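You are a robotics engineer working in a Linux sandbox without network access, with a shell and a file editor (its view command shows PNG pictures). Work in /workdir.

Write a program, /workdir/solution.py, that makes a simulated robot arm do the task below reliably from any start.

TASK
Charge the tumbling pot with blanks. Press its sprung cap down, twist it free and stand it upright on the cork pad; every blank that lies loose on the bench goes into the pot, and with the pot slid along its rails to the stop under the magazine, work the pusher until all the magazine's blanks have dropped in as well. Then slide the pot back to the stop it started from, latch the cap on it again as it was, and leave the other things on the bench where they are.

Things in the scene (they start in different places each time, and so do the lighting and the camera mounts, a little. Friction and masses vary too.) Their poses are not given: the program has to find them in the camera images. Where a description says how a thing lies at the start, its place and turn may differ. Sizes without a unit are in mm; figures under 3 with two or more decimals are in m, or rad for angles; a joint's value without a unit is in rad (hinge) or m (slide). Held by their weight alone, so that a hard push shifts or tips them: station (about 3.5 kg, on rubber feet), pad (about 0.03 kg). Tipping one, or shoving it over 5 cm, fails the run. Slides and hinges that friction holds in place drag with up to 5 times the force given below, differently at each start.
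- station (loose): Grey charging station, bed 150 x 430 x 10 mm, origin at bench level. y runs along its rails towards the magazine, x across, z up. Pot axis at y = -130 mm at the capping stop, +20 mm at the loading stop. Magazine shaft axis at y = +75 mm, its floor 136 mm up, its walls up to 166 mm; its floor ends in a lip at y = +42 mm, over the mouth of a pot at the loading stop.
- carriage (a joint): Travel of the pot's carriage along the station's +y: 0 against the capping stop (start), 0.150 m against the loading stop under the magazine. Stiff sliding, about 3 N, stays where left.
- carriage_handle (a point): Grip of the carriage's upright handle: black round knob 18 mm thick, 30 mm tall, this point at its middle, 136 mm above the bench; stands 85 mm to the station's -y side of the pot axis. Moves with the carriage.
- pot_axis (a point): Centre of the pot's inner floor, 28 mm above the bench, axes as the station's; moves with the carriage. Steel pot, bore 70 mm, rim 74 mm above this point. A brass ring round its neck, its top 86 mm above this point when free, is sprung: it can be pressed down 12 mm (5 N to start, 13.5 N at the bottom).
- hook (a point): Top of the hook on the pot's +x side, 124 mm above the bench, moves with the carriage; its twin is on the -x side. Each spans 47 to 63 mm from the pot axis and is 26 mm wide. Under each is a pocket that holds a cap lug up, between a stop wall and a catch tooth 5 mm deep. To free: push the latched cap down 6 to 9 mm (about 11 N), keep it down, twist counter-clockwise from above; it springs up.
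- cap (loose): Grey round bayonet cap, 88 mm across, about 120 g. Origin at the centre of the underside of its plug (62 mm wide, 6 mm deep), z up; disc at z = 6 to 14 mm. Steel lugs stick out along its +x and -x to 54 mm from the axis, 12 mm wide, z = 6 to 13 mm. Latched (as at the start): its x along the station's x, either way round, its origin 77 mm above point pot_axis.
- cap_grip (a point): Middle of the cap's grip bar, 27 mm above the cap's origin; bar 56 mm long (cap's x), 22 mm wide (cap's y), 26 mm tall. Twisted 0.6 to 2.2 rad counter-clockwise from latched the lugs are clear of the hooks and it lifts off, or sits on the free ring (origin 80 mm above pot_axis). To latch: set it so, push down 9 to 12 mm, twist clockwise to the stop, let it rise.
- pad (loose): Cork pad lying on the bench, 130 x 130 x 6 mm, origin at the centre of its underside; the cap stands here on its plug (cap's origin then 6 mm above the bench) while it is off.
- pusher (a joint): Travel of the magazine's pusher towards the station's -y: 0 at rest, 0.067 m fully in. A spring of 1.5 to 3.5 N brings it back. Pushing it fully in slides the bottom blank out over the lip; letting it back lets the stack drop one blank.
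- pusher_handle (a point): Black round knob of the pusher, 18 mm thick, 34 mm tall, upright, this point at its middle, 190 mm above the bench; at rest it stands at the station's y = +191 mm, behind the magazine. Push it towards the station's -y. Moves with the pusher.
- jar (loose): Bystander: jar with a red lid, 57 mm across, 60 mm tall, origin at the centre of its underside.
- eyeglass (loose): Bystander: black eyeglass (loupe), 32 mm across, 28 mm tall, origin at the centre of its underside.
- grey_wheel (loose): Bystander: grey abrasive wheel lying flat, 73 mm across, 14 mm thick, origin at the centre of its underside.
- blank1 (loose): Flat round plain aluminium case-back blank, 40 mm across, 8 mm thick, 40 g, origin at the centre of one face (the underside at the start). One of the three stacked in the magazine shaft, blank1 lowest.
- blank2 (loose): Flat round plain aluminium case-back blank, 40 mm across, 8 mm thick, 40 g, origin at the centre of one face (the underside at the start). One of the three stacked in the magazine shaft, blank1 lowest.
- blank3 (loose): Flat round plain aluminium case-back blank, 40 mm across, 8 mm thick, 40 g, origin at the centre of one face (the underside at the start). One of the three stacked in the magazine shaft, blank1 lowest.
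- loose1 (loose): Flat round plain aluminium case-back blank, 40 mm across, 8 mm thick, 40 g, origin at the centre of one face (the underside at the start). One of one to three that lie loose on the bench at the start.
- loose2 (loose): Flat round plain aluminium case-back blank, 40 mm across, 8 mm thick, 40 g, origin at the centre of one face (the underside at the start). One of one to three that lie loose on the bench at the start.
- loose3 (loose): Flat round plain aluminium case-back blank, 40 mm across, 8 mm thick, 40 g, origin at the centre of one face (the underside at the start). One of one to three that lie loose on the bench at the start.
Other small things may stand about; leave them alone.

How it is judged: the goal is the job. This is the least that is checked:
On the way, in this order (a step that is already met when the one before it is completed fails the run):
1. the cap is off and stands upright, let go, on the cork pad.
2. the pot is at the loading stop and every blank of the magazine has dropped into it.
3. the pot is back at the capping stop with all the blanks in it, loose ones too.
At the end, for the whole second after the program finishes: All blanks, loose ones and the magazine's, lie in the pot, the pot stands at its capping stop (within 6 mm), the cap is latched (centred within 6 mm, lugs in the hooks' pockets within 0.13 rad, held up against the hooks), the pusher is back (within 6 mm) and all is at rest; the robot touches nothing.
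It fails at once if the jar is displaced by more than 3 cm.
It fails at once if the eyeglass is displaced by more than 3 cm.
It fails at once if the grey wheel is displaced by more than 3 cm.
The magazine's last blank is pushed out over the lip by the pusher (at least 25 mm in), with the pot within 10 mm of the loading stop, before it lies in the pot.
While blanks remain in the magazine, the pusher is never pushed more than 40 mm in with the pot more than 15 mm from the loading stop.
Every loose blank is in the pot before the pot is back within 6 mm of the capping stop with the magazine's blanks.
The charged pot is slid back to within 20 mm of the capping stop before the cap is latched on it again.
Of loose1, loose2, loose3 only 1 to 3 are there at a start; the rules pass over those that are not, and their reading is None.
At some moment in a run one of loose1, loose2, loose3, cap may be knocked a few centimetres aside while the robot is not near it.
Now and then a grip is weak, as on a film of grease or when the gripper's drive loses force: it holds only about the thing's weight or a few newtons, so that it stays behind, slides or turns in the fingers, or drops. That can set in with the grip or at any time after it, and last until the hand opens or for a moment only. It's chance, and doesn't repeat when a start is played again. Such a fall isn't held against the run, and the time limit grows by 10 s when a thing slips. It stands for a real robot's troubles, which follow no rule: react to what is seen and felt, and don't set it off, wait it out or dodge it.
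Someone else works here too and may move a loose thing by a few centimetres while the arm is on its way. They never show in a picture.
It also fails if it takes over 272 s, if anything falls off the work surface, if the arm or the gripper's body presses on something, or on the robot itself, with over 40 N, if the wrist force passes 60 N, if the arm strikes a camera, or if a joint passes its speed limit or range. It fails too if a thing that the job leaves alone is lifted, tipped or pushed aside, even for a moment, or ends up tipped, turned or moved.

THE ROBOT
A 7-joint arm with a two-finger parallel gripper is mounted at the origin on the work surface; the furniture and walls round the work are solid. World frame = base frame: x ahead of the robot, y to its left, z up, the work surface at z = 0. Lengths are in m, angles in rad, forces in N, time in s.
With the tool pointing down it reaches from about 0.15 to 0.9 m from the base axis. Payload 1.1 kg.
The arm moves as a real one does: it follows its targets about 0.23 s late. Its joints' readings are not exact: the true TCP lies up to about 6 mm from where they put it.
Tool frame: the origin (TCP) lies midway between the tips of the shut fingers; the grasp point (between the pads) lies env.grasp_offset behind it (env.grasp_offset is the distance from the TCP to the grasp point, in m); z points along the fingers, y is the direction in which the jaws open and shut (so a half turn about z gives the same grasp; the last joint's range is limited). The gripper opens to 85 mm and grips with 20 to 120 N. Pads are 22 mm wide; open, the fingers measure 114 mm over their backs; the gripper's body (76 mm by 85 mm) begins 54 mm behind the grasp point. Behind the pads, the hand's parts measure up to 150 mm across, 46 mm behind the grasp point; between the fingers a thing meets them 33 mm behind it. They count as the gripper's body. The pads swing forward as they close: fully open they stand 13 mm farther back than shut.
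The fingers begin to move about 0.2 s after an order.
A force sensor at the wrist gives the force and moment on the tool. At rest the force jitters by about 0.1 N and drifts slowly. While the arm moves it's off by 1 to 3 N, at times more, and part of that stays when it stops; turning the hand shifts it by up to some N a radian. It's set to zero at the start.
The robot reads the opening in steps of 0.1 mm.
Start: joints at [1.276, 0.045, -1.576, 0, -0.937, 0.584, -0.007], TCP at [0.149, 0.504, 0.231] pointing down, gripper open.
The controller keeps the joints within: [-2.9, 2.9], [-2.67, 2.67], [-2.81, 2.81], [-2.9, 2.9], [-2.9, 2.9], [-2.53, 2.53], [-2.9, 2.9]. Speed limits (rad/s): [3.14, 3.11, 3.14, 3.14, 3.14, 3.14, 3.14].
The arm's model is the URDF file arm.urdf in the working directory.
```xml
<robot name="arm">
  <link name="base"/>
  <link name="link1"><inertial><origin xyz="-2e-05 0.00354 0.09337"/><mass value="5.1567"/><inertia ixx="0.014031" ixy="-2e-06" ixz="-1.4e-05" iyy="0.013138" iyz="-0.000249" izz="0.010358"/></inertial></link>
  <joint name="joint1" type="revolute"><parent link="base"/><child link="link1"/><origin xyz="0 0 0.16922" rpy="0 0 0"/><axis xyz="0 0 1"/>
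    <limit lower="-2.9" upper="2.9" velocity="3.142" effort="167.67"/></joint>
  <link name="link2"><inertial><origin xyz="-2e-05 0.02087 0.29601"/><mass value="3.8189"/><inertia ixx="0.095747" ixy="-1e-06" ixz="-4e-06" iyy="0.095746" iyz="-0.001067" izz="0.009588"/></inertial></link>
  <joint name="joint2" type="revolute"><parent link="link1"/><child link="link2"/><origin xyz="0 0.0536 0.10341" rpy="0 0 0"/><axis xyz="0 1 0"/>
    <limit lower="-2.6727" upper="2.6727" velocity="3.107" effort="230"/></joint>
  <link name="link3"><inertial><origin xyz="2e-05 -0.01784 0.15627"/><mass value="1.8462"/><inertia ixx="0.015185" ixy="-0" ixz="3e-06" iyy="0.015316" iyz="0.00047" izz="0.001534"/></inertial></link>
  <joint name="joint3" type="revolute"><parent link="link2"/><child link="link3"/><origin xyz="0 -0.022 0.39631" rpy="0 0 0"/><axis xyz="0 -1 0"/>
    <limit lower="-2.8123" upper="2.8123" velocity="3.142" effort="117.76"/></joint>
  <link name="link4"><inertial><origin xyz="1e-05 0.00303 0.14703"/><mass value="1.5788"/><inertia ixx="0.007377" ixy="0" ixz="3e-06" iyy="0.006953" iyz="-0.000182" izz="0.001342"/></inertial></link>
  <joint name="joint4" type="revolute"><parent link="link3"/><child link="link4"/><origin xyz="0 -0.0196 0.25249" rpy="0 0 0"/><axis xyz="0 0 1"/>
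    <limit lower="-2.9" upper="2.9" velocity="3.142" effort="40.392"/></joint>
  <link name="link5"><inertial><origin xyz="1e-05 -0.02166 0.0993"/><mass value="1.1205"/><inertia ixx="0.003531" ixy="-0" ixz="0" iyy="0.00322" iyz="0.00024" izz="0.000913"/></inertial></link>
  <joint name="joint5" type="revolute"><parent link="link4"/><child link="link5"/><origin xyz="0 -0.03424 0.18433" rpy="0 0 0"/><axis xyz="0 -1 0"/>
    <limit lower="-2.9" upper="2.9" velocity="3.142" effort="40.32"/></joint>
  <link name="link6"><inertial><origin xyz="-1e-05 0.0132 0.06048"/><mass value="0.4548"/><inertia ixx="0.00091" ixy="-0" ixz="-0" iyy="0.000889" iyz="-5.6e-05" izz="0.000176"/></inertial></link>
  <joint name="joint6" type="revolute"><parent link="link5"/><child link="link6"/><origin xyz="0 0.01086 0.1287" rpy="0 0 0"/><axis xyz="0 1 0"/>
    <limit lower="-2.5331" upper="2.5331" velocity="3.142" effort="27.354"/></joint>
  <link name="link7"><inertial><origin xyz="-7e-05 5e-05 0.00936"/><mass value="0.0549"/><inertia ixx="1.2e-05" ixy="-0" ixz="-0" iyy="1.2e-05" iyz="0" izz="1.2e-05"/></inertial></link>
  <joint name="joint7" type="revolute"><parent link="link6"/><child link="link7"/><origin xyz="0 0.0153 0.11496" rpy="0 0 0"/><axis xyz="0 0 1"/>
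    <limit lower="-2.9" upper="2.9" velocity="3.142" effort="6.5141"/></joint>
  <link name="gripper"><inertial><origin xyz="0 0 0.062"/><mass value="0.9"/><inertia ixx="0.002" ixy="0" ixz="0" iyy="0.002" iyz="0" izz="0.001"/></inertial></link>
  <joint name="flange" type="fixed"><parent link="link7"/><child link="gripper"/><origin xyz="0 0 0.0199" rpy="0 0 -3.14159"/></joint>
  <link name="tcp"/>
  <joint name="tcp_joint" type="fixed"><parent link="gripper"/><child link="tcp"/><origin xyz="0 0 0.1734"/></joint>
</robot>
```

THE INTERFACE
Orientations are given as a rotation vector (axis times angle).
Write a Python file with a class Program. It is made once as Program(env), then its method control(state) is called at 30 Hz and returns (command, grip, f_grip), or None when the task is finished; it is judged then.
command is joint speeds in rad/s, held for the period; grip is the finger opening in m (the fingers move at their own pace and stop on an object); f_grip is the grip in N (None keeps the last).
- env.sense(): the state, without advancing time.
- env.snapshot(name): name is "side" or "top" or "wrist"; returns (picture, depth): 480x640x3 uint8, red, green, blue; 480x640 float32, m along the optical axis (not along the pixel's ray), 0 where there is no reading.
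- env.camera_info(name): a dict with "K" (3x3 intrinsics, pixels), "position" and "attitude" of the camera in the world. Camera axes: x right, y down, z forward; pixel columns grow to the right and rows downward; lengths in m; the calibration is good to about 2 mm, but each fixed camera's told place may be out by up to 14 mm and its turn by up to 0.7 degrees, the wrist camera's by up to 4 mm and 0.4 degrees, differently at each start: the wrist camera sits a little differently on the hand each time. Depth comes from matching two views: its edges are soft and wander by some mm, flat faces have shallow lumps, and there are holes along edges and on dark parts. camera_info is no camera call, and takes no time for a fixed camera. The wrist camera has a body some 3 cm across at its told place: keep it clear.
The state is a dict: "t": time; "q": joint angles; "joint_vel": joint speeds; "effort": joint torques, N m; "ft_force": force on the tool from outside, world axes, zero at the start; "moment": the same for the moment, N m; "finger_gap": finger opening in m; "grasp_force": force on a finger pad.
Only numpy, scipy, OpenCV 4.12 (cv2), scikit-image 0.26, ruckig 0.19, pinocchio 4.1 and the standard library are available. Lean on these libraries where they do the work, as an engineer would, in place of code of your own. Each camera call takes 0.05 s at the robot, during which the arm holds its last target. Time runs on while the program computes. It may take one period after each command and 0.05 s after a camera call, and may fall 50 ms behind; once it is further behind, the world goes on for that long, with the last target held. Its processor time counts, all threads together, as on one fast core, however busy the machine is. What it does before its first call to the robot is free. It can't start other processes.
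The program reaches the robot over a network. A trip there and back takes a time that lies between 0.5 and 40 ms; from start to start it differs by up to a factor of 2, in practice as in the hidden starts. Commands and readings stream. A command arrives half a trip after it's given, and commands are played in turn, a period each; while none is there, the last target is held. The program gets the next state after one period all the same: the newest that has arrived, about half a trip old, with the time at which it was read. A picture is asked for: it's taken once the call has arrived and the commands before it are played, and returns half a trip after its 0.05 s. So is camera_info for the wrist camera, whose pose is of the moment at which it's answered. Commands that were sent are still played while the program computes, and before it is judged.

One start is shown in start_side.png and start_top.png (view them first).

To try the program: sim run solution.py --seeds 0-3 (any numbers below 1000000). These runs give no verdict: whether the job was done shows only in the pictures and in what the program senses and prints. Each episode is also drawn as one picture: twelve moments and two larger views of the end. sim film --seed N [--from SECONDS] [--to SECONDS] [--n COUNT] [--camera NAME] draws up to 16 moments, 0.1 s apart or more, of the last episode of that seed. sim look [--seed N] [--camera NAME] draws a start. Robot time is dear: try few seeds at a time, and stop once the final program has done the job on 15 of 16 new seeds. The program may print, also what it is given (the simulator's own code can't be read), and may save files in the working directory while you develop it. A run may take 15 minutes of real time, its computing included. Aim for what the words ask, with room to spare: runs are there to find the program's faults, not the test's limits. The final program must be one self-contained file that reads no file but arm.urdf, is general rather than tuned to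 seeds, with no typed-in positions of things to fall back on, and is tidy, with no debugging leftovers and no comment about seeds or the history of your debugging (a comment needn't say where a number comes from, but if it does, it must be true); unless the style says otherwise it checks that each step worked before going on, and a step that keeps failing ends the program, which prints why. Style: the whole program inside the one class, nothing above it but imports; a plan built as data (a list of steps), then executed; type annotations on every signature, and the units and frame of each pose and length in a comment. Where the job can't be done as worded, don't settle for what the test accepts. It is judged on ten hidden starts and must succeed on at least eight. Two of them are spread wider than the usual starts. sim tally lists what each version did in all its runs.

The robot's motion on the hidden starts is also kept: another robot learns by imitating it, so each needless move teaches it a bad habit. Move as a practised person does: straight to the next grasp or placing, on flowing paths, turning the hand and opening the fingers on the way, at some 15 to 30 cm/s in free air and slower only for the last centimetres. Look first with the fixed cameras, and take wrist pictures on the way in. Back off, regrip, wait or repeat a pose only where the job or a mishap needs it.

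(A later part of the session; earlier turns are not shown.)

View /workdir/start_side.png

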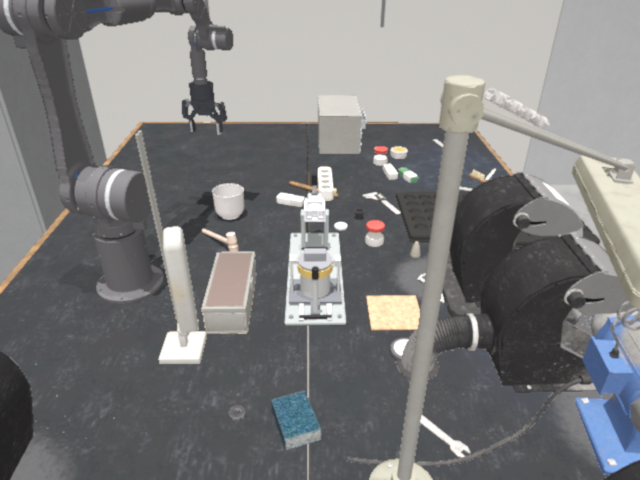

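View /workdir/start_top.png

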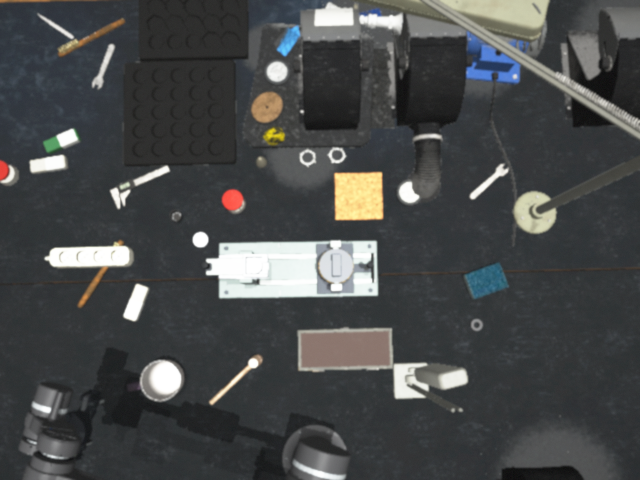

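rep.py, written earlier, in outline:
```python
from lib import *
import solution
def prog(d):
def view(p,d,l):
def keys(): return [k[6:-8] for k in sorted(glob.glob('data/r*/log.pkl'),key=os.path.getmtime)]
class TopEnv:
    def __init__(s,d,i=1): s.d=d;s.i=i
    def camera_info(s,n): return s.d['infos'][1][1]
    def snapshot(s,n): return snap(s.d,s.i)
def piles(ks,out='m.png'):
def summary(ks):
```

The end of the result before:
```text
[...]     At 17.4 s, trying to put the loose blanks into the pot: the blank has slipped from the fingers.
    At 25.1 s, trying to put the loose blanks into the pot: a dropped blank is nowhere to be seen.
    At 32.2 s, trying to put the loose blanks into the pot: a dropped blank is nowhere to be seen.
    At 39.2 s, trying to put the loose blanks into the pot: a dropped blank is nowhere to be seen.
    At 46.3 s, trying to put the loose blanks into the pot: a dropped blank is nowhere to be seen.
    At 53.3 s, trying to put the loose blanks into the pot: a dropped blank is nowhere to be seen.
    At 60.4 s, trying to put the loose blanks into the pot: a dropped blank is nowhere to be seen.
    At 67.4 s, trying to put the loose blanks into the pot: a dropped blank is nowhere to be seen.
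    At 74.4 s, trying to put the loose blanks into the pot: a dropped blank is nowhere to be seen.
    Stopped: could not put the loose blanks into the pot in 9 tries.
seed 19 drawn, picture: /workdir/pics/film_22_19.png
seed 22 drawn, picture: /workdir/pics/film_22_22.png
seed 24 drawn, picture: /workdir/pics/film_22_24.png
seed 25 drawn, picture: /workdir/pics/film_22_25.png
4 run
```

```bash
cd /workdir; python - 2>/dev/null <<'E'
from rep import *
ims=[]
for k,ts in [('0.3536',[9,20.3,36,39.5]),('0.3652',[9,19.5,31,43]),('0.3629',[9,21,28.3,30]),('0.3476',[8.6,18.2,20,21.5])]:
    d=load(k);print(k);row=[]
    for t in ts:
        l=min(d['looks'],key=lambda l:abs(l['t']-t));im=cv2.resize(snap(d,l['i'])[0][...,::-1],(480,360));cv2.putText(im,'%s %.1f #%d'%(k,l['t'],l['i']),(5,20),0,.6,(0,255,255),2);row.append(im)
    ims.append(np.hstack(row))
cv2.imwrite('m.png',np.vstack(ims))
d=load('0.3536');looks(d,19,40);trace(d,36.2,37.2)
d=load('0.3652');trace(d,71.8,73,1)
E
sim film --seed 22 --from 71.8 --to 72.7 --n 8 --camera wrist
```

View /workdir/m.png

View /workdir/pics/film_22_24.png

View /workdir/pics/film_22_25.png

```text
0.3536
0.3652
0.3629
0.3476
 19.0 #17 blank [ 0.568 -0.289  0.123] fill 0.000 bench -0.0064 yaw -0.1441 car -0.0005 nb 2 cpu 0.029
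 20.4 #18 None [ 0.474 -0.191  0.158] fill 0.001 bench -0.0053 yaw -0.1441 car 0.0022 nb 2 cpu 0.041 pot[ 0.4838 -0.2027]
 21.7 #20 None [ 0.503 -0.219  0.244] fill 0.001 bench -0.0057 yaw -0.1441 car 0.0014 nb 2 cpu 0.030 pot[ 0.4847 -0.2017] cap[ 0.6568 -0.0542]h0.0461 y0.69 t0.01 pad[ 0.6845 -0.0378]
 23.0 #21 None [ 0.353 -0.198  0.24 ] fill 0.001 bench -0.0046 yaw -0.1441 car 0.0031 nb 2 cpu 0.028 pot[ 0.4847 -0.2024]
 24.5 #22 None [ 0.524 -0.072  0.244] fill 0.001 bench -0.0055 yaw -0.1478 car -0.0015 nb 2 cpu 0.028 mag[ 0.5127 -0.0001] pot[ 0.4842 -0.2021] cap[ 0.6532 -0.0536]h0.0461 y0.67 t0.00 pad[ 0.6844 -0.037 ]
 25.9 #23 None [ 0.621 -0.236  0.243] fill 0.001 bench -0.0061 yaw -0.1478 car -0.0008 nb 2 cpu 0.026 pot[ 0.4843 -0.2015] cap[ 0.656  -0.0526]h0.0461 y0.68 t0.01 pad[ 0.6866 -0.0358]
 27.3 #24 None [ 0.48  -0.367  0.24 ] fill 0.001 bench -0.0058 yaw -0.1478 car 0.0010 nb 2 cpu 0.030 pot[ 0.4848 -0.2017] pad[ 0.6867 -0.0395]
 29.8 #25 None [0.518 0.189 0.213] fill 0.001 bench -0.0056 yaw -0.1478 car 0.0010 nb 2 cpu 0.027 pad[ 0.681 -0.037] b0[0.525  0.2797]h0.0081
 30.3 #26 None [0.525 0.28  0.131] fill 0.001 bench -0.0054 yaw -0.1478 car 0.0010 nb 2 cpu 0.025 b0[0.5222 0.2803]h0.0081
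 30.7 #27 None [0.524 0.28  0.051] fill 0.001 bench -0.0052 yaw -0.1478 car 0.0010 nb 2 cpu 0.024 b0[0.5215 0.2804]h0.0081
 34.1 #28 blank [ 0.492 -0.106  0.226] fill 0.001 bench -0.0052 yaw -0.1424 car -0.0017 nb 1 cpu 0.027 mag[0.5123 0.0009] pot[ 0.4845 -0.2015] cap[ 0.6549 -0.0537]h0.0461 y0.65 t0.01 pad[ 0.681  -0.0362]
 35.7 #29 None [ 0.483 -0.201  0.137] fill 0.009 bench -0.0055 yaw -0.1424 car 0.0015 nb 2 cpu 0.031 pot[ 0.4833 -0.2017] b0[ 0.528 -0.245]h0.0324
 36.4 #30 None [ 0.525 -0.243  0.138] fill 0.009 bench -0.0053 yaw -0.1424 car 0.0020 nb 2 cpu 0.029 pot[ 0.4835 -0.2006] pad[ 0.681  -0.0377]
 37.6 #31 None [ 0.53  -0.246  0.16 ] fill 0.009 bench -0.0058 yaw -0.1424 car 0.0018 nb 2 cpu 0.030 pot[ 0.4838 -0.2007] pad[ 0.681  -0.0377]
 38.0 #32 None [ 0.53  -0.246  0.148] fill 0.009 bench -0.0055 yaw -0.1424 car 0.0022 nb 2 cpu 0.029 pot[ 0.4839 -0.2007] pad[ 0.681  -0.0377]
 39.2 #33 None [ 0.53  -0.246  0.16 ] fill 0.009 bench -0.0057 yaw -0.1424 car 0.0016 nb 2 cpu 0.029 pot[ 0.4838 -0.2008] pad[ 0.681  -0.0377]
 39.7 #34 None [ 0.53  -0.246  0.148] fill 0.009 bench -0.0055 yaw -0.1424 car 0.0021 nb 2 cpu 0.031 pot[ 0.4839 -0.2007] pad[ 0.681  -0.0377]
36.23 ref 528.0 -245.0 h138.8 -0.148 err -7.6 7.3 13.5 -0.001 -0.001 F [ 0.5  0.9 -0.7] M [-0.05 -0.05 -0.02] gap 60.0 0
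36.29 ref 528.0 -245.0 h134.7 -0.148 err -4.3 3.5 11.6 -0.001 0.002 F [ 0.7 -1.3 -0.7] M [-0.05 -0.03 -0.01] gap 60.0 0
36.42 ref 528.0 -245.0 h130.0 -0.148 err -1.1 0.7 9.0 -0.001 0.001 F [ 0.4  0.4 -1.4] M [-0.02 -0.01  0.01] gap 60.0 0
36.48 ref 528.0 -245.0 h126.4 -0.148 err 1.1 -0.4 10.4 -0.000 -0.003 F [ 0.6 -0.3 -0. ] M [ 0.   -0.02 -0.  ] gap 60.0 0
36.55 ref 528.0 -245.0 h123.8 -0.148 err 2.1 -0.8 10.3 0.000 -0.006 F [ 0.3 -0.3 -0.7] M [-0.01 -0.02  0.  ] gap 60.0 0
36.62 ref 528.0 -245.0 h121.1 -0.148 err 1.9 -0.7 9.5 0.000 -0.005 F [ 0.5 -0.7  0.1] M [-0.   -0.02  0.01] gap 60.0 0
36.68 ref 528.0 -245.0 h118.4 -0.148 err 1.4 -0.5 8.7 0.000 -0.003 F [ 0.4 -0.3 -0.3] M [-0.02 -0.    0.  ] gap 60.0 0
36.75 ref 528.0 -245.0 h115.8 -0.148 err 1.1 -0.3 8.2 0.000 -0.003 F [ 0.2 -0.4 -0.3] M [-0. -0.  0.] gap 60.0 0
36.82 ref 528.0 -245.0 h113.1 -0.148 err 0.9 -0.3 7.8 0.000 -0.002 F [ 0.2  0.5 -1. ] M [ 0.   -0.01 -0.01] gap 60.0 0
36.88 ref 528.0 -245.0 h119.0 -0.148 err 1.2 -0.3 0.9 0.001 -0.003 F [-5.5  1.4 28.8] M [1.24 0.83 0.18] gap 60.0 15
36.95 ref 528.0 -245.0 h121.2 -0.148 err 1.2 -0.3 -1.4 0.001 -0.003 F [-5.9  2.  29.8] M [1.39 0.87 0.2 ] gap 60.0 15
37.02 ref 528.0 -245.0 h126.9 -0.148 err 1.2 -0.3 -7.0 0.001 -0.003 F [-5.9  2.1 29.8] M [1.4  0.87 0.21] gap 60.0 15
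37.08 ref 528.0 -245.0 h135.7 -0.148 err 1.1 -0.3 -15.5 0.001 -0.002 F [-4.7  1.1 14.2] M [0.69 0.65 0.14] gap 60.0 7
37.15 ref 528.0 -245.0 h145.7 -0.148 err 0.6 -0.1 -24.3 0.001 -0.001 F [ 0.5  0.4 -1.5] M [-0.04 -0.02 -0.01] gap 60.0 0
71.86 ref 547.6 -182.2 h157.9 0.986 err 25.9 11.3 3.4 -0.023 -0.002 F [ 0.2 -1.7  0.4] M [-0.03  0.06  0.  ] gap 20.9 61
71.89 ref 539.9 -186.9 h157.9 0.993 err 26.8 12.1 4.3 -0.025 -0.002 F [-1.3  0.  -1.3] M [-0.05  0.08  0.01] gap 20.9 61
71.92 ref 532.3 -191.7 h158.1 1.001 err 28.5 13.4 4.7 -0.027 -0.002 F [-0.6 -0.5 -1. ] M [ 0.03  0.04 -0.  ] gap 20.9 61
71.96 ref 524.7 -196.3 h158.3 1.008 err 30.5 14.7 4.7 -0.028 -0.001 F [-0.7 -0.7 -1. ] M [0.01 0.   0.  ] gap 20.9 61
71.99 ref 517.6 -200.7 h158.4 1.015 err 32.0 15.6 4.7 -0.029 -0.001 F [ 1.3 -1.5 -1.7] M [ 0.03 -0.01 -0.01] gap 20.9 61
72.03 ref 510.9 -204.8 h158.4 1.022 err 32.7 16.1 4.6 -0.029 -0.001 F [ 1.8 -1.1 -1.6] M [ 0.   -0.02  0.01] gap 20.9 61
72.06 ref 505.1 -208.4 h158.4 1.028 err 32.2 15.9 4.6 -0.029 -0.001 F [ 1.7 -0.7 -1.8] M [0.03 0.   0.01] gap 20.9 61
72.09 ref 500.1 -211.5 h158.4 1.033 err 30.7 15.1 4.6 -0.027 -0.001 F [ 0.6 -0.4  0.7] M [ 0.01  0.01 -0.01] gap 23.4 0
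72.12 ref 496.0 -214.0 h158.4 1.037 err 28.5 13.7 4.8 -0.025 -0.001 F [-0.9  0.4 -0.2] M [ 0.01  0.02 -0.01] gap 28.0 0
72.16 ref 492.8 -216.0 h158.4 1.040 err 25.6 11.9 4.9 -0.023 -0.001 F [-1.1  1.1 -1. ] M [-0.02  0.05  0.01] gap 32.1 0
72.19 ref 490.4 -217.4 h158.3 1.042 err 22.3 9.9 5.1 -0.021 -0.000 F [-2.1  0.4 -0.2] M [-0.02  0.04 -0.02] gap 32.8 0
72.22 ref 489.0 -218.3 h158.1 1.044 err 18.6 7.7 5.5 -0.018 -0.000 F [-1.4  0.1  0.1] M [ 0.    0.02 -0.01] gap 32.8 0
72.26 ref 488.2 -218.8 h157.3 1.045 err 15.0 5.5 6.3 -0.015 -0.000 F [-1.7 -0.2  0.8] M [-0.    0.05 -0.01] gap 30.5 0
72.29 ref 487.8 -219.0 h155.9 1.045 err 11.8 3.6 7.7 -0.012 -0.000 F [-3.1 -1.3  0.2] M [-0.01  0.05  0.01] gap 25.7 0
72.33 ref 487.8 -219.0 h153.7 1.045 err 9.1 1.9 9.7 -0.009 -0.000 F [-1.4 -0.6  0. ] M [-0.03  0.06  0.01] gap 20.9 0
72.36 ref 487.8 -219.0 h150.9 1.045 err 7.0 0.7 11.9 -0.007 -0.000 F [-1.4  0.2  1. ] M [-0.04  0.04  0.  ] gap 15.8 0
72.39 ref 487.8 -219.0 h147.8 1.045 err 5.4 0.0 13.9 -0.005 -0.000 F [-0.1  0.2  1.1] M [-0.    0.04  0.  ] gap 10.8 0
72.42 ref 487.8 -219.0 h144.3 1.045 err 4.0 -0.2 15.7 -0.004 -0.000 F [ 0.2 -0.1  1.5] M [0.02 0.02 0.01] gap 5.8 0
72.46 ref 487.8 -219.0 h140.7 1.045 err 2.7 -0.1 17.3 -0.003 0.000 F [ 0.1 -0.   1.4] M [ 0.    0.02 -0.01] gap 1.2 0
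72.49 ref 487.8 -219.0 h137.3 1.045 err 2.0 -0.0 18.6 -0.002 0.000 F [-0.1  0.  -0.5] M [-0.    0.03 -0.  ] gap 0.1 0
72.53 ref 487.8 -219.0 h134.2 1.045 err 1.9 -0.1 19.4 -0.001 0.000 F [-1.2  0.2  8.5] M [-0.03  0.33 -0.  ] gap 0.0 4
72.56 ref 487.8 -219.0 h131.8 1.045 err 1.4 -0.1 19.4 -0.000 0.000 F [-7.1 -1.9 18.2] M [-0.35  1.23  0.  ] gap -0.0 10
72.59 ref 487.8 -219.0 h130.1 1.045 err 0.1 -0.3 18.5 -0.000 0.002 F [-11.5  -6.   20.6] M [-1.22  1.97 -0.01] gap -0.0 12
72.62 ref 487.8 -219.0 h129.2 1.045 err -1.4 -1.1 17.1 0.000 0.004 F [-18.7  -5.3  40. ] M [-0.7   3.29  0.04] gap 2.3 22
72.66 ref 487.8 -219.0 h128.8 1.045 err -3.2 -1.0 15.9 0.001 0.006 F [-30.    2.5  62.6] M [0.92 5.01 0.12] gap 6.9 32
picture: /workdir/pics/part_2_22.png
```

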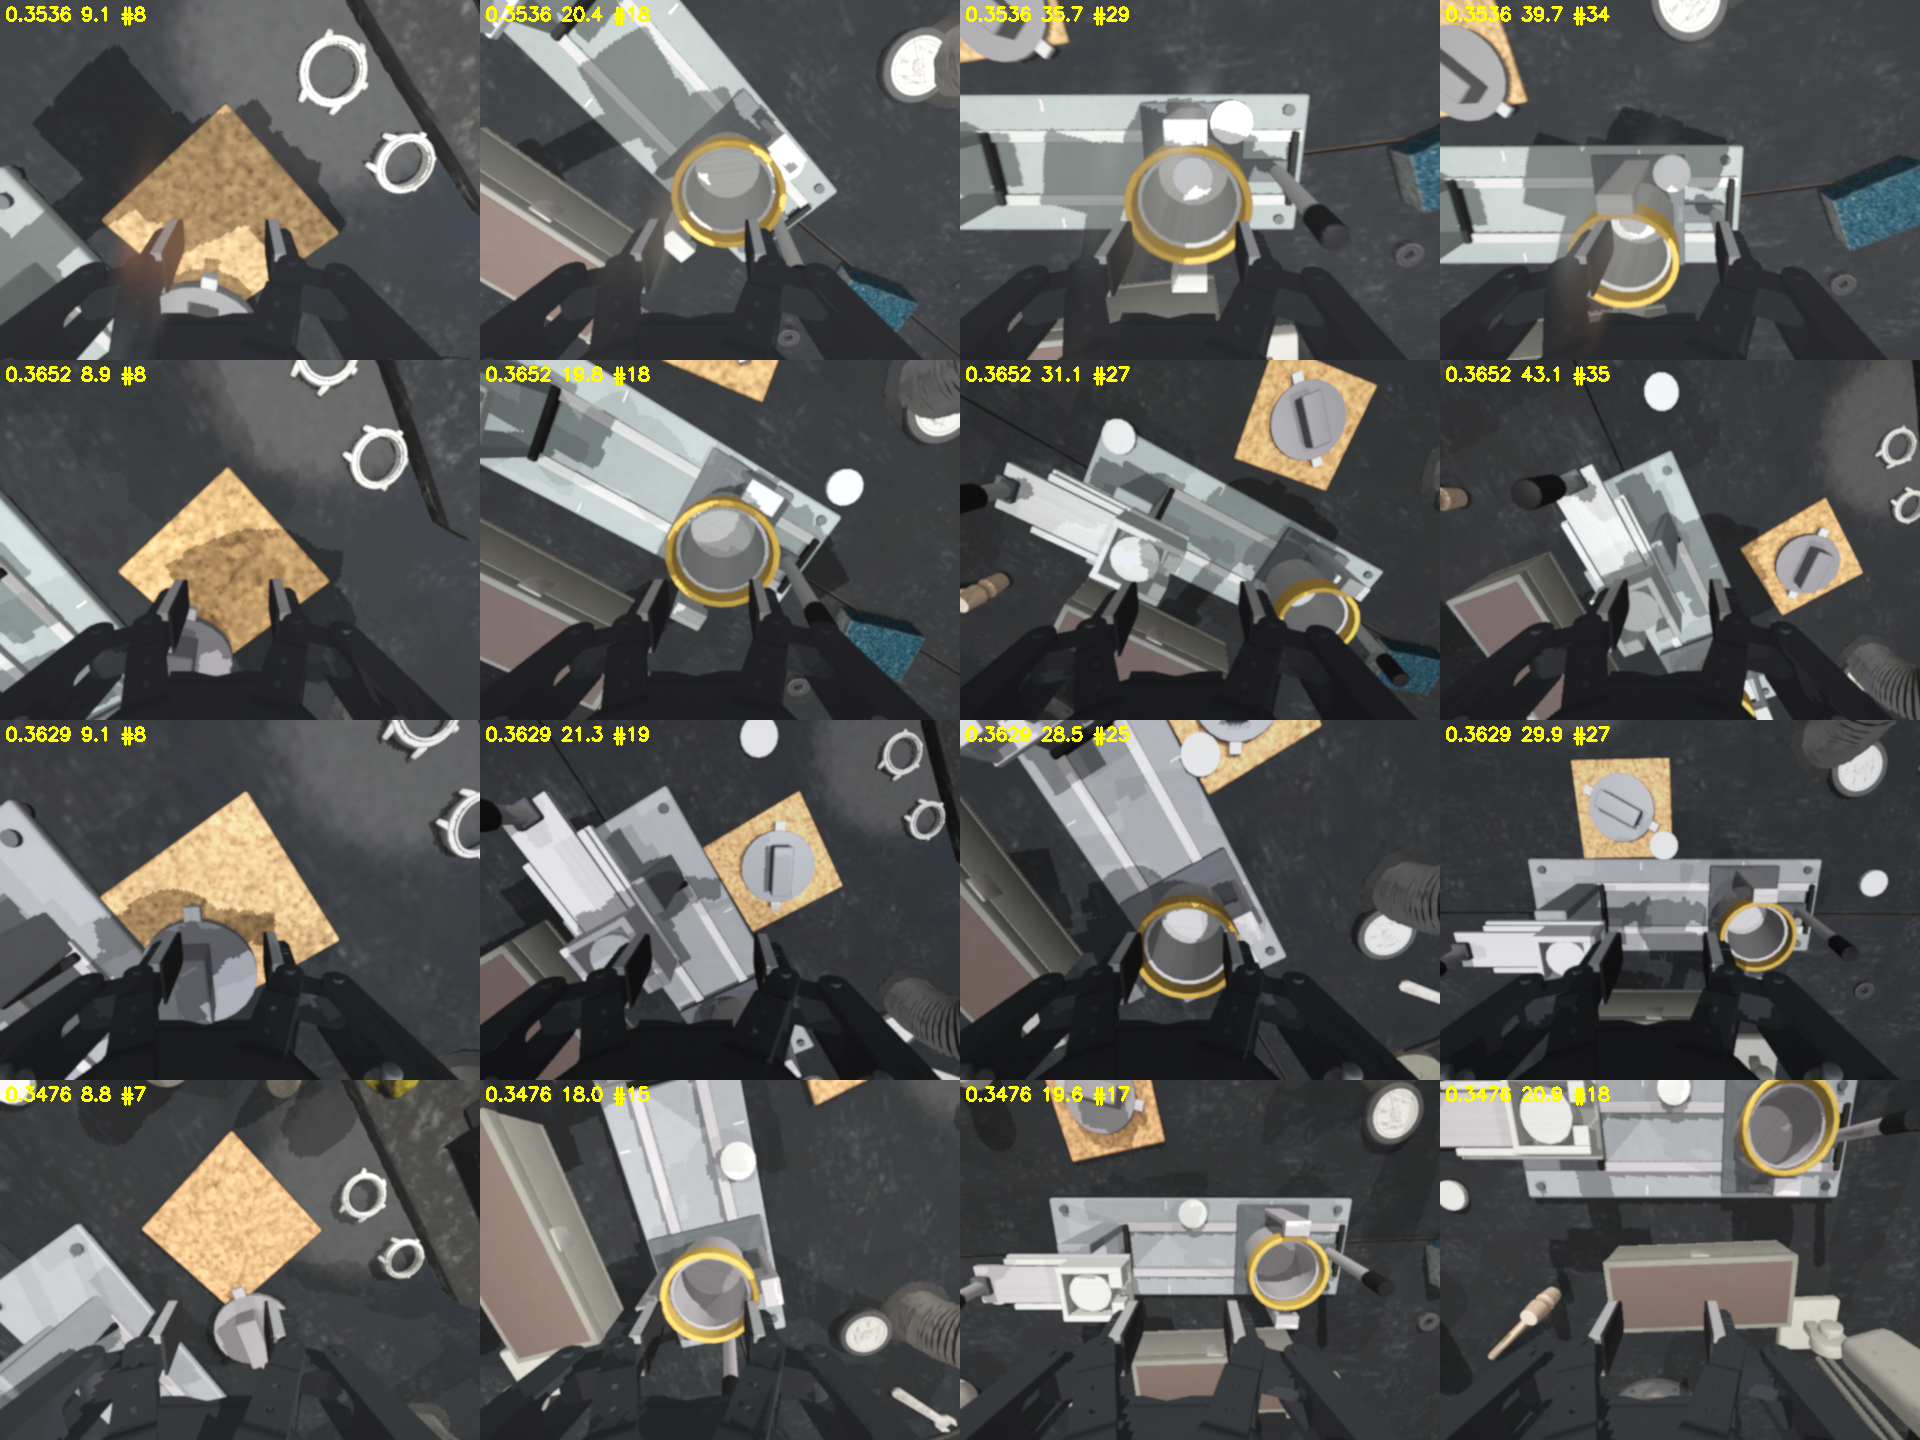

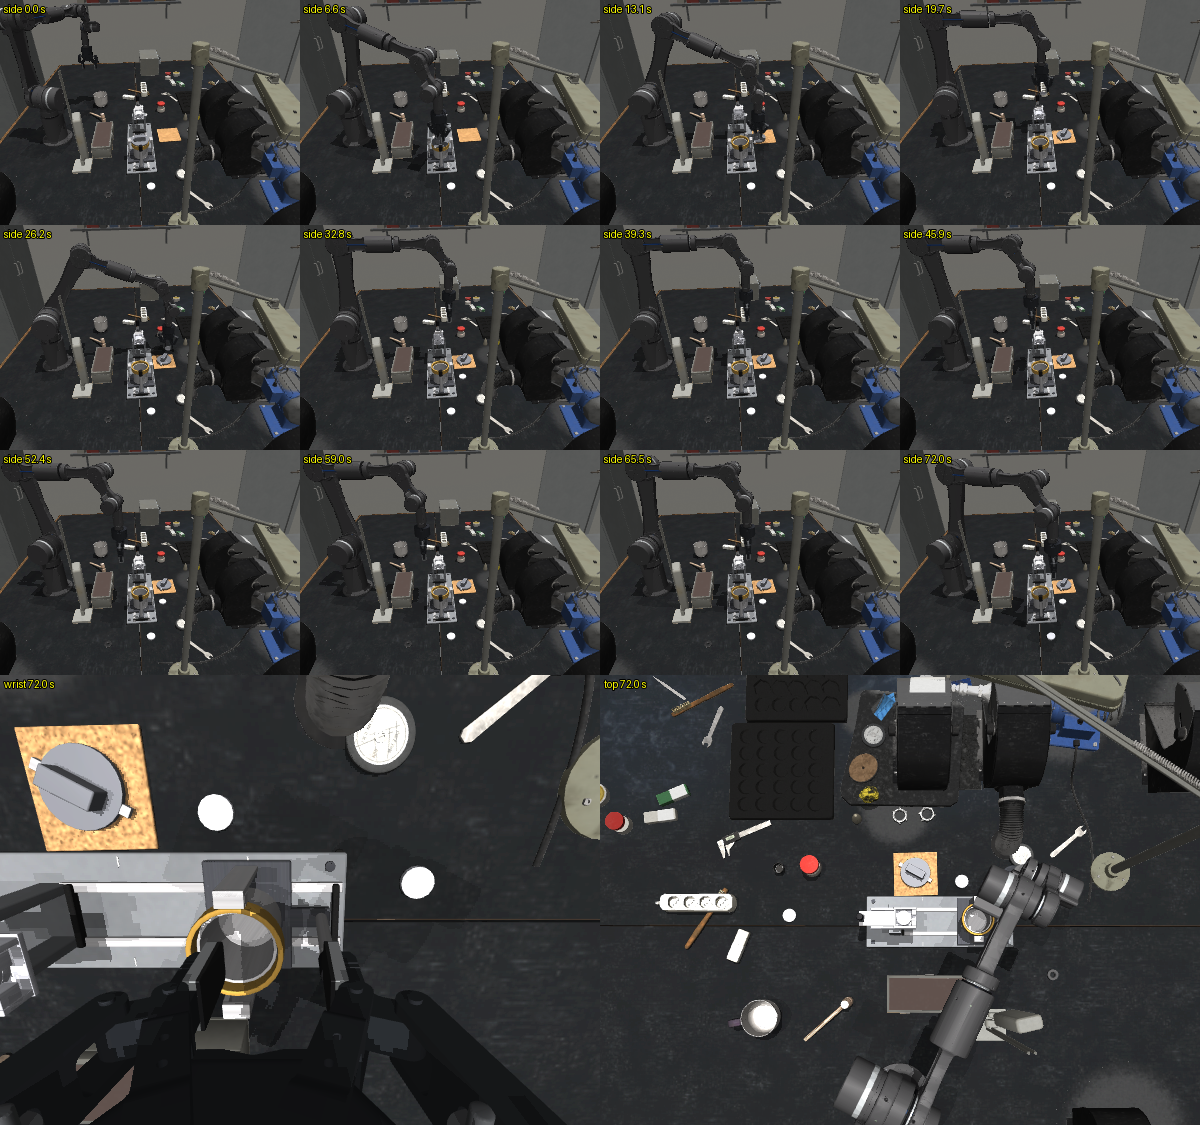

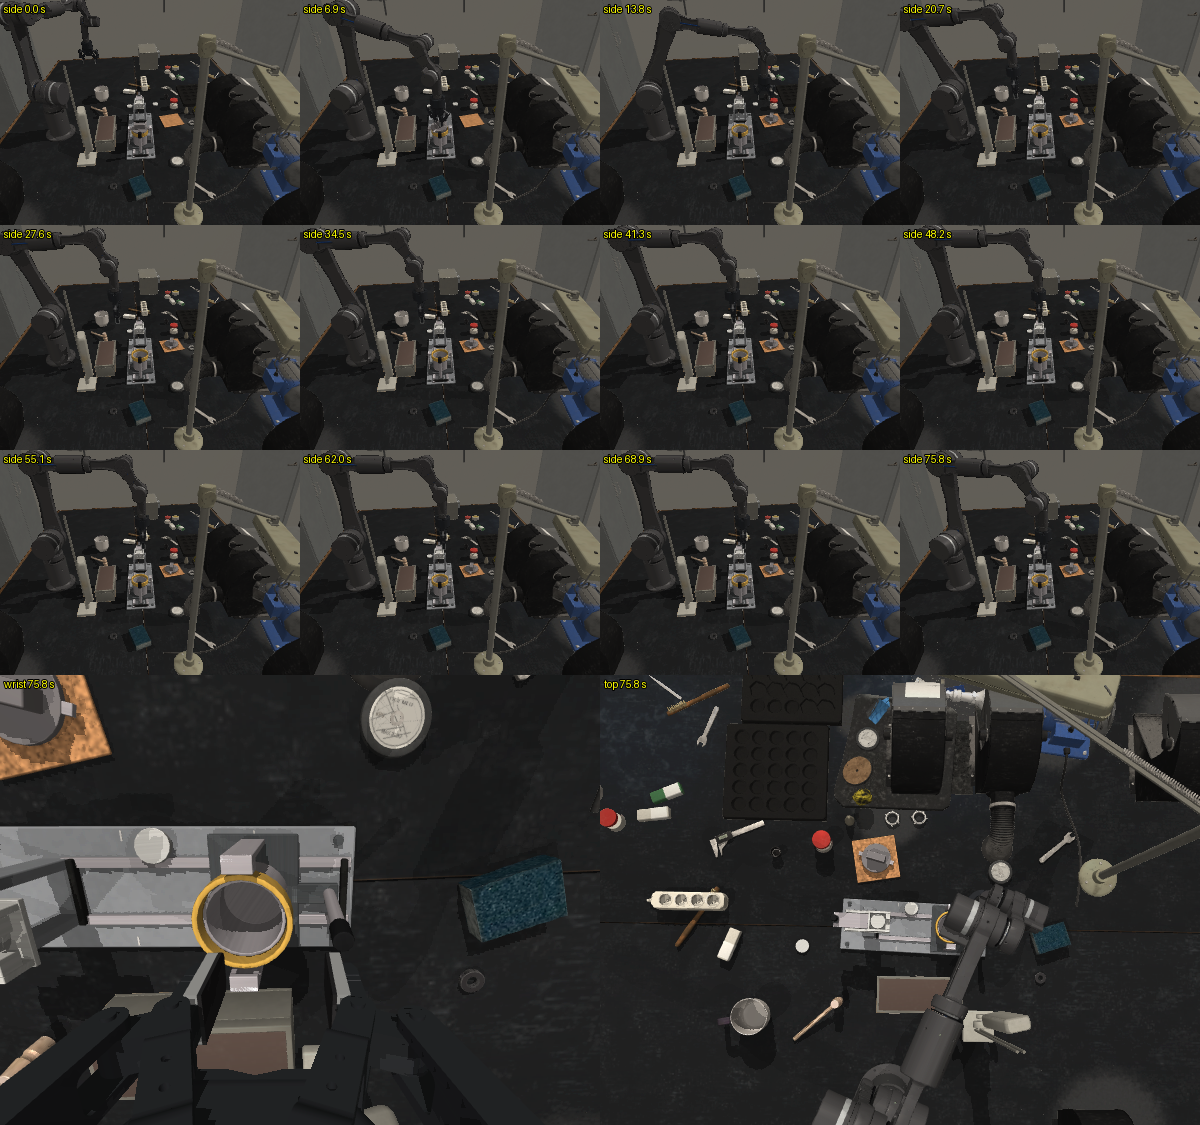

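```bash
cd /workdir; python - 2>/dev/null <<'E'
from rep import *
ims=[]
for k,ids in [('0.3536',[20,23,30,34]),('0.3629',[25,27,28,29]),('0.3476',[15,17,18,19])]:
    d=load(k);p=prog(d);row=[]
    for l in d['looks']:
        if l['i'] in ids:
            v=view(p,d,l);im=hm(v.points[...,2],0,.05);im[~v.level]//=3;row.append(cv2.resize(im,(480,360),interpolation=0))
    ims.append(np.hstack(row))
cv2.imwrite('m.png',np.vstack(ims))
d=load('0.3629');looks(d,10,36);trace(d,22.6,23.6)
E
```

View /workdir/m.png

```text
 10.4 #9 None [ 0.635 -0.046  0.225] fill 0.000 bench -0.0058 yaw -0.0043 car 0.0014 nb 3 cpu 0.028 cap[ 0.5989 -0.0686]h0.0461 y1.03 t0.01 pad[ 0.6355 -0.0458] b0[0.5343 0.2129]h0.0082
 11.1 #10 None [ 0.618 -0.057  0.163] fill 0.000 bench -0.0059 yaw -0.0043 car 0.0014 nb 3 cpu 0.029 cap[ 0.5985 -0.0693]h0.0460 y1.05 t0.02 pad[ 0.6355 -0.0458]
 11.9 #11 None [ 0.599 -0.069  0.089] fill 0.000 bench -0.0059 yaw -0.0043 car 0.0014 nb 3 cpu 0.045 cap[ 0.5976 -0.0707]h0.0461 y1.07 t0.00 pad[ 0.6355 -0.0458]
 12.9 #12 cap [ 0.599 -0.071  0.016] fill 0.000 bench -0.0057 yaw -0.0043 car 0.0014 nb 3 cpu 0.027 pad[ 0.6355 -0.0458]
 15.7 #13 None [ 0.637 -0.046  0.07 ] fill 0.000 bench -0.0059 yaw -0.0043 car 0.0014 nb 3 cpu 0.030 cap[ 0.6367 -0.0455]h0.0461 y1.06 t0.00 pad[ 0.6347 -0.0458]
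 16.5 #14 None [0.594 0.071 0.176] fill 0.000 bench -0.0060 yaw -0.0043 car 0.0014 nb 3 cpu 0.029 cap[ 0.6375 -0.0428]h0.0461 y1.06 t0.02 pad[ 0.6333 -0.0446] b0[0.533  0.2126]h0.0082
 17.0 #15 None [0.554 0.178 0.131] fill 0.000 bench -0.0060 yaw -0.0043 car 0.0014 nb 3 cpu 0.027 pad[ 0.6337 -0.0449] b0[0.5118 0.3272]h0.0082 b1[0.5322 0.2112]h0.0082
 17.4 #16 None [0.535 0.212 0.055] fill 0.000 bench -0.0059 yaw -0.0043 car 0.0014 nb 3 cpu 0.031 pad[ 0.6337 -0.0449] b0[0.5104 0.3265]h0.0081 b1[0.5308 0.2111]h0.0081
 20.6 #17 None [ 0.506 -0.068  0.223] fill 0.000 bench -0.0056 yaw -0.0043 car 0.0007 nb 2 cpu 0.030 mag[ 0.4936 -0.0147] cap[ 0.639  -0.0462]h0.0462 y1.05 t0.01 pad[ 0.6358 -0.0466]
 21.3 #19 None [ 0.564 -0.019  0.183] fill 0.000 bench -0.0054 yaw -0.0043 car 0.0007 nb 3 cpu 0.034 cap[ 0.6379 -0.0463]h0.0461 y1.09 t0.02 pad[ 0.6344 -0.0468]
 21.8 #20 None [0.652 0.057 0.129] fill 0.000 bench -0.0057 yaw -0.0043 car 0.0007 nb 3 cpu 0.028 cap[ 0.6364 -0.0444]h0.0463 y1.08 t0.01 pad[ 0.6337 -0.0455] b0[0.6817 0.0919]h0.0080
 22.2 #21 None [0.684 0.091 0.052] fill 0.000 bench -0.0064 yaw -0.0043 car 0.0007 nb 3 cpu 0.024 pad[ 0.6337 -0.0447] b0[0.6807 0.0917]h0.0080
 24.6 #22 None [0.646 0.036 0.1  ] fill 0.000 bench -0.0062 yaw -0.0043 car 0.0007 nb 3 cpu 0.026 pad[ 0.6339 -0.0447] b0[0.678  0.0914]h0.0080
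 25.3 #23 None [0.674 0.086 0.047] fill 0.000 bench -0.0062 yaw -0.0043 car 0.0007 nb 3 cpu 0.028 pad[ 0.6339 -0.0447] b0[0.6778 0.0917]h0.0080
 27.5 #24 blank [ 0.57  -0.094  0.14 ] fill 0.000 bench -0.0058 yaw -0.0043 car 0.0007 nb 3 cpu 0.031 cap[ 0.6388 -0.0447]h0.0461 y1.07 t0.00 pad[ 0.6359 -0.0455] b0[ 0.5834 -0.0752]h0.0164
 28.5 #25 None [ 0.512 -0.186  0.16 ] fill 0.001 bench -0.0058 yaw -0.0043 car -0.0006 nb 3 cpu 0.029 pot[ 0.4934 -0.2178] pad[ 0.6359 -0.0477] b0[ 0.5843 -0.0762]h0.0165
 29.9 #27 None [ 0.558 -0.116  0.245] fill 0.001 bench -0.0059 yaw -0.0043 car 0.0017 nb 3 cpu 0.028 pot[ 0.4932 -0.2173] cap[ 0.6392 -0.0455]h0.0461 y1.11 t0.00 pad[ 0.6356 -0.0462] b0[ 0.5897 -0.1002]h0.0159 b1[ 0.5311 -0.4179]h0.0082
 31.2 #28 None [ 0.408 -0.113  0.239] fill 0.001 bench -0.0052 yaw -0.0074 car -0.0010 nb 3 cpu 0.044 mag[ 0.4948 -0.0139] pot[ 0.4932 -0.2174] pad[ 0.6356 -0.047 ] b0[ 0.5305 -0.4167]h0.0081
 32.7 #29 None [0.559 0.035 0.243] fill 0.001 bench -0.0058 yaw -0.0074 car -0.0006 nb 3 cpu 0.023 pot[ 0.4927 -0.2171] cap[ 0.6372 -0.0452]h0.0461 y1.06 t0.02 pad[ 0.6348 -0.0459] b0[ 0.6111 -0.1819]h0.0081 b1[0.5133 0.3272]h0.0083
 34.1 #30 None [ 0.678 -0.114  0.242] fill 0.001 bench -0.0066 yaw -0.0074 car 0.0004 nb 3 cpu 0.029 cap[ 0.6385 -0.0448]h0.0461 y1.06 t0.02 pad[ 0.6357 -0.045 ] b0[ 0.6134 -0.1817]h0.0079 b1[ 0.5306 -0.4161]h0.0080
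 35.5 #31 None [ 0.557 -0.263  0.239] fill 0.001 bench -0.0064 yaw -0.0074 car 0.0013 nb 3 cpu 0.029 pot[ 0.4936 -0.2162] cap[ 0.6401 -0.045 ]h0.0461 y1.09 t0.02 pad[ 0.6368 -0.0464] b0[ 0.6148 -0.1834]h0.0080
 35.6 #32 None [ 0.556 -0.263  0.236] fill 0.002 bench -0.0062 yaw -0.0074 car 0.0009 nb 3 cpu 0.028 pot[ 0.4939 -0.2165] cap[ 0.6403 -0.0447]h0.0460 y1.06 t0.01 pad[ 0.6367 -0.0466] b0[ 0.614  -0.1836]h0.0081 b1[ 0.5331 -0.4162]h0.0080
22.62 ref 680.7 91.7 h3.5 1.066 err 1.1 -0.0 7.2 -0.000 -0.001 F [ 0.   0.3 -0.2] M [-0.    0.01 -0.01] gap 60.0 0
22.68 ref 680.7 91.7 h1.4 1.066 err 1.4 0.1 6.9 -0.000 -0.002 F [0.4 0.5 0.3] M [ 0.01  0.   -0.02] gap 60.0 0
22.75 ref 680.7 91.7 h1.0 1.066 err 1.3 0.2 4.8 -0.000 -0.002 F [ 0.2  0.3 -0.5] M [ 0.02 -0.   -0.  ] gap 60.0 0
22.82 ref 680.7 91.7 h1.0 1.066 err 0.9 0.2 2.6 -0.000 -0.001 F [-0.5  0.5 -0.9] M [ 0.02 -0.01 -0.02] gap 60.0 0
22.88 ref 680.7 91.7 h1.0 1.066 err 0.6 0.1 1.5 -0.000 -0.001 F [-0.5  0.3 -0.2] M [ 0.    0.01 -0.01] gap 60.0 0
22.95 ref 680.7 91.7 h1.0 1.066 err 0.7 0.2 1.1 -0.000 -0.001 F [-0.1  0.4 -0. ] M [ 0.01 -0.   -0.01] gap 51.7 0
23.02 ref 680.7 91.7 h1.0 1.066 err 0.8 0.2 1.1 -0.000 -0.001 F [-0.4  0.7 -0.1] M [ 0.01 -0.01 -0.01] gap 41.8 0
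23.08 ref 680.7 91.7 h1.0 1.066 err 1.1 0.2 1.3 -0.000 -0.002 F [-1.9  0.2 11.9] M [-0.08  0.37 -0.01] gap 37.8 35
23.15 ref 680.7 91.7 h2.0 1.066 err 1.1 0.2 0.3 -0.000 -0.002 F [-2.1  0.1 12.5] M [-0.09  0.34  0.  ] gap 37.8 35
23.22 ref 680.7 91.7 h5.8 1.066 err 1.1 0.2 -3.5 -0.000 -0.002 F [-1.8 -0.2 12.7] M [-0.1   0.35 -0.  ] gap 37.8 35
23.28 ref 680.5 91.4 h13.5 1.066 err 1.2 0.5 -11.4 -0.000 -0.002 F [0.9 0.3 0.6] M [-0.   -0.06 -0.  ] gap 37.8 37
23.35 ref 679.3 89.5 h24.9 1.066 err 1.7 2.4 -22.2 -0.000 -0.001 F [ 0.2  0.4 -1.1] M [-0.   -0.07 -0.02] gap 39.6 5
23.42 ref 676.2 84.4 h38.5 1.066 err 1.9 7.1 -31.0 -0.000 0.003 F [-0.7 -1.3 -1.6] M [-0.01  0.01 -0.01] gap 39.7 1
23.48 ref 671.0 75.7 h52.5 1.066 err 5.0 14.8 -34.6 0.002 0.004 F [-2.   0.5 -2.9] M [ 0.05  0.   -0.01] gap 31.2 0
23.55 ref 663.8 63.8 h66.5 1.066 err 11.1 22.8 -33.8 0.004 0.002 F [-1.4  1.5 -2.3] M [0.06 0.02 0.  ] gap 20.6 0
```

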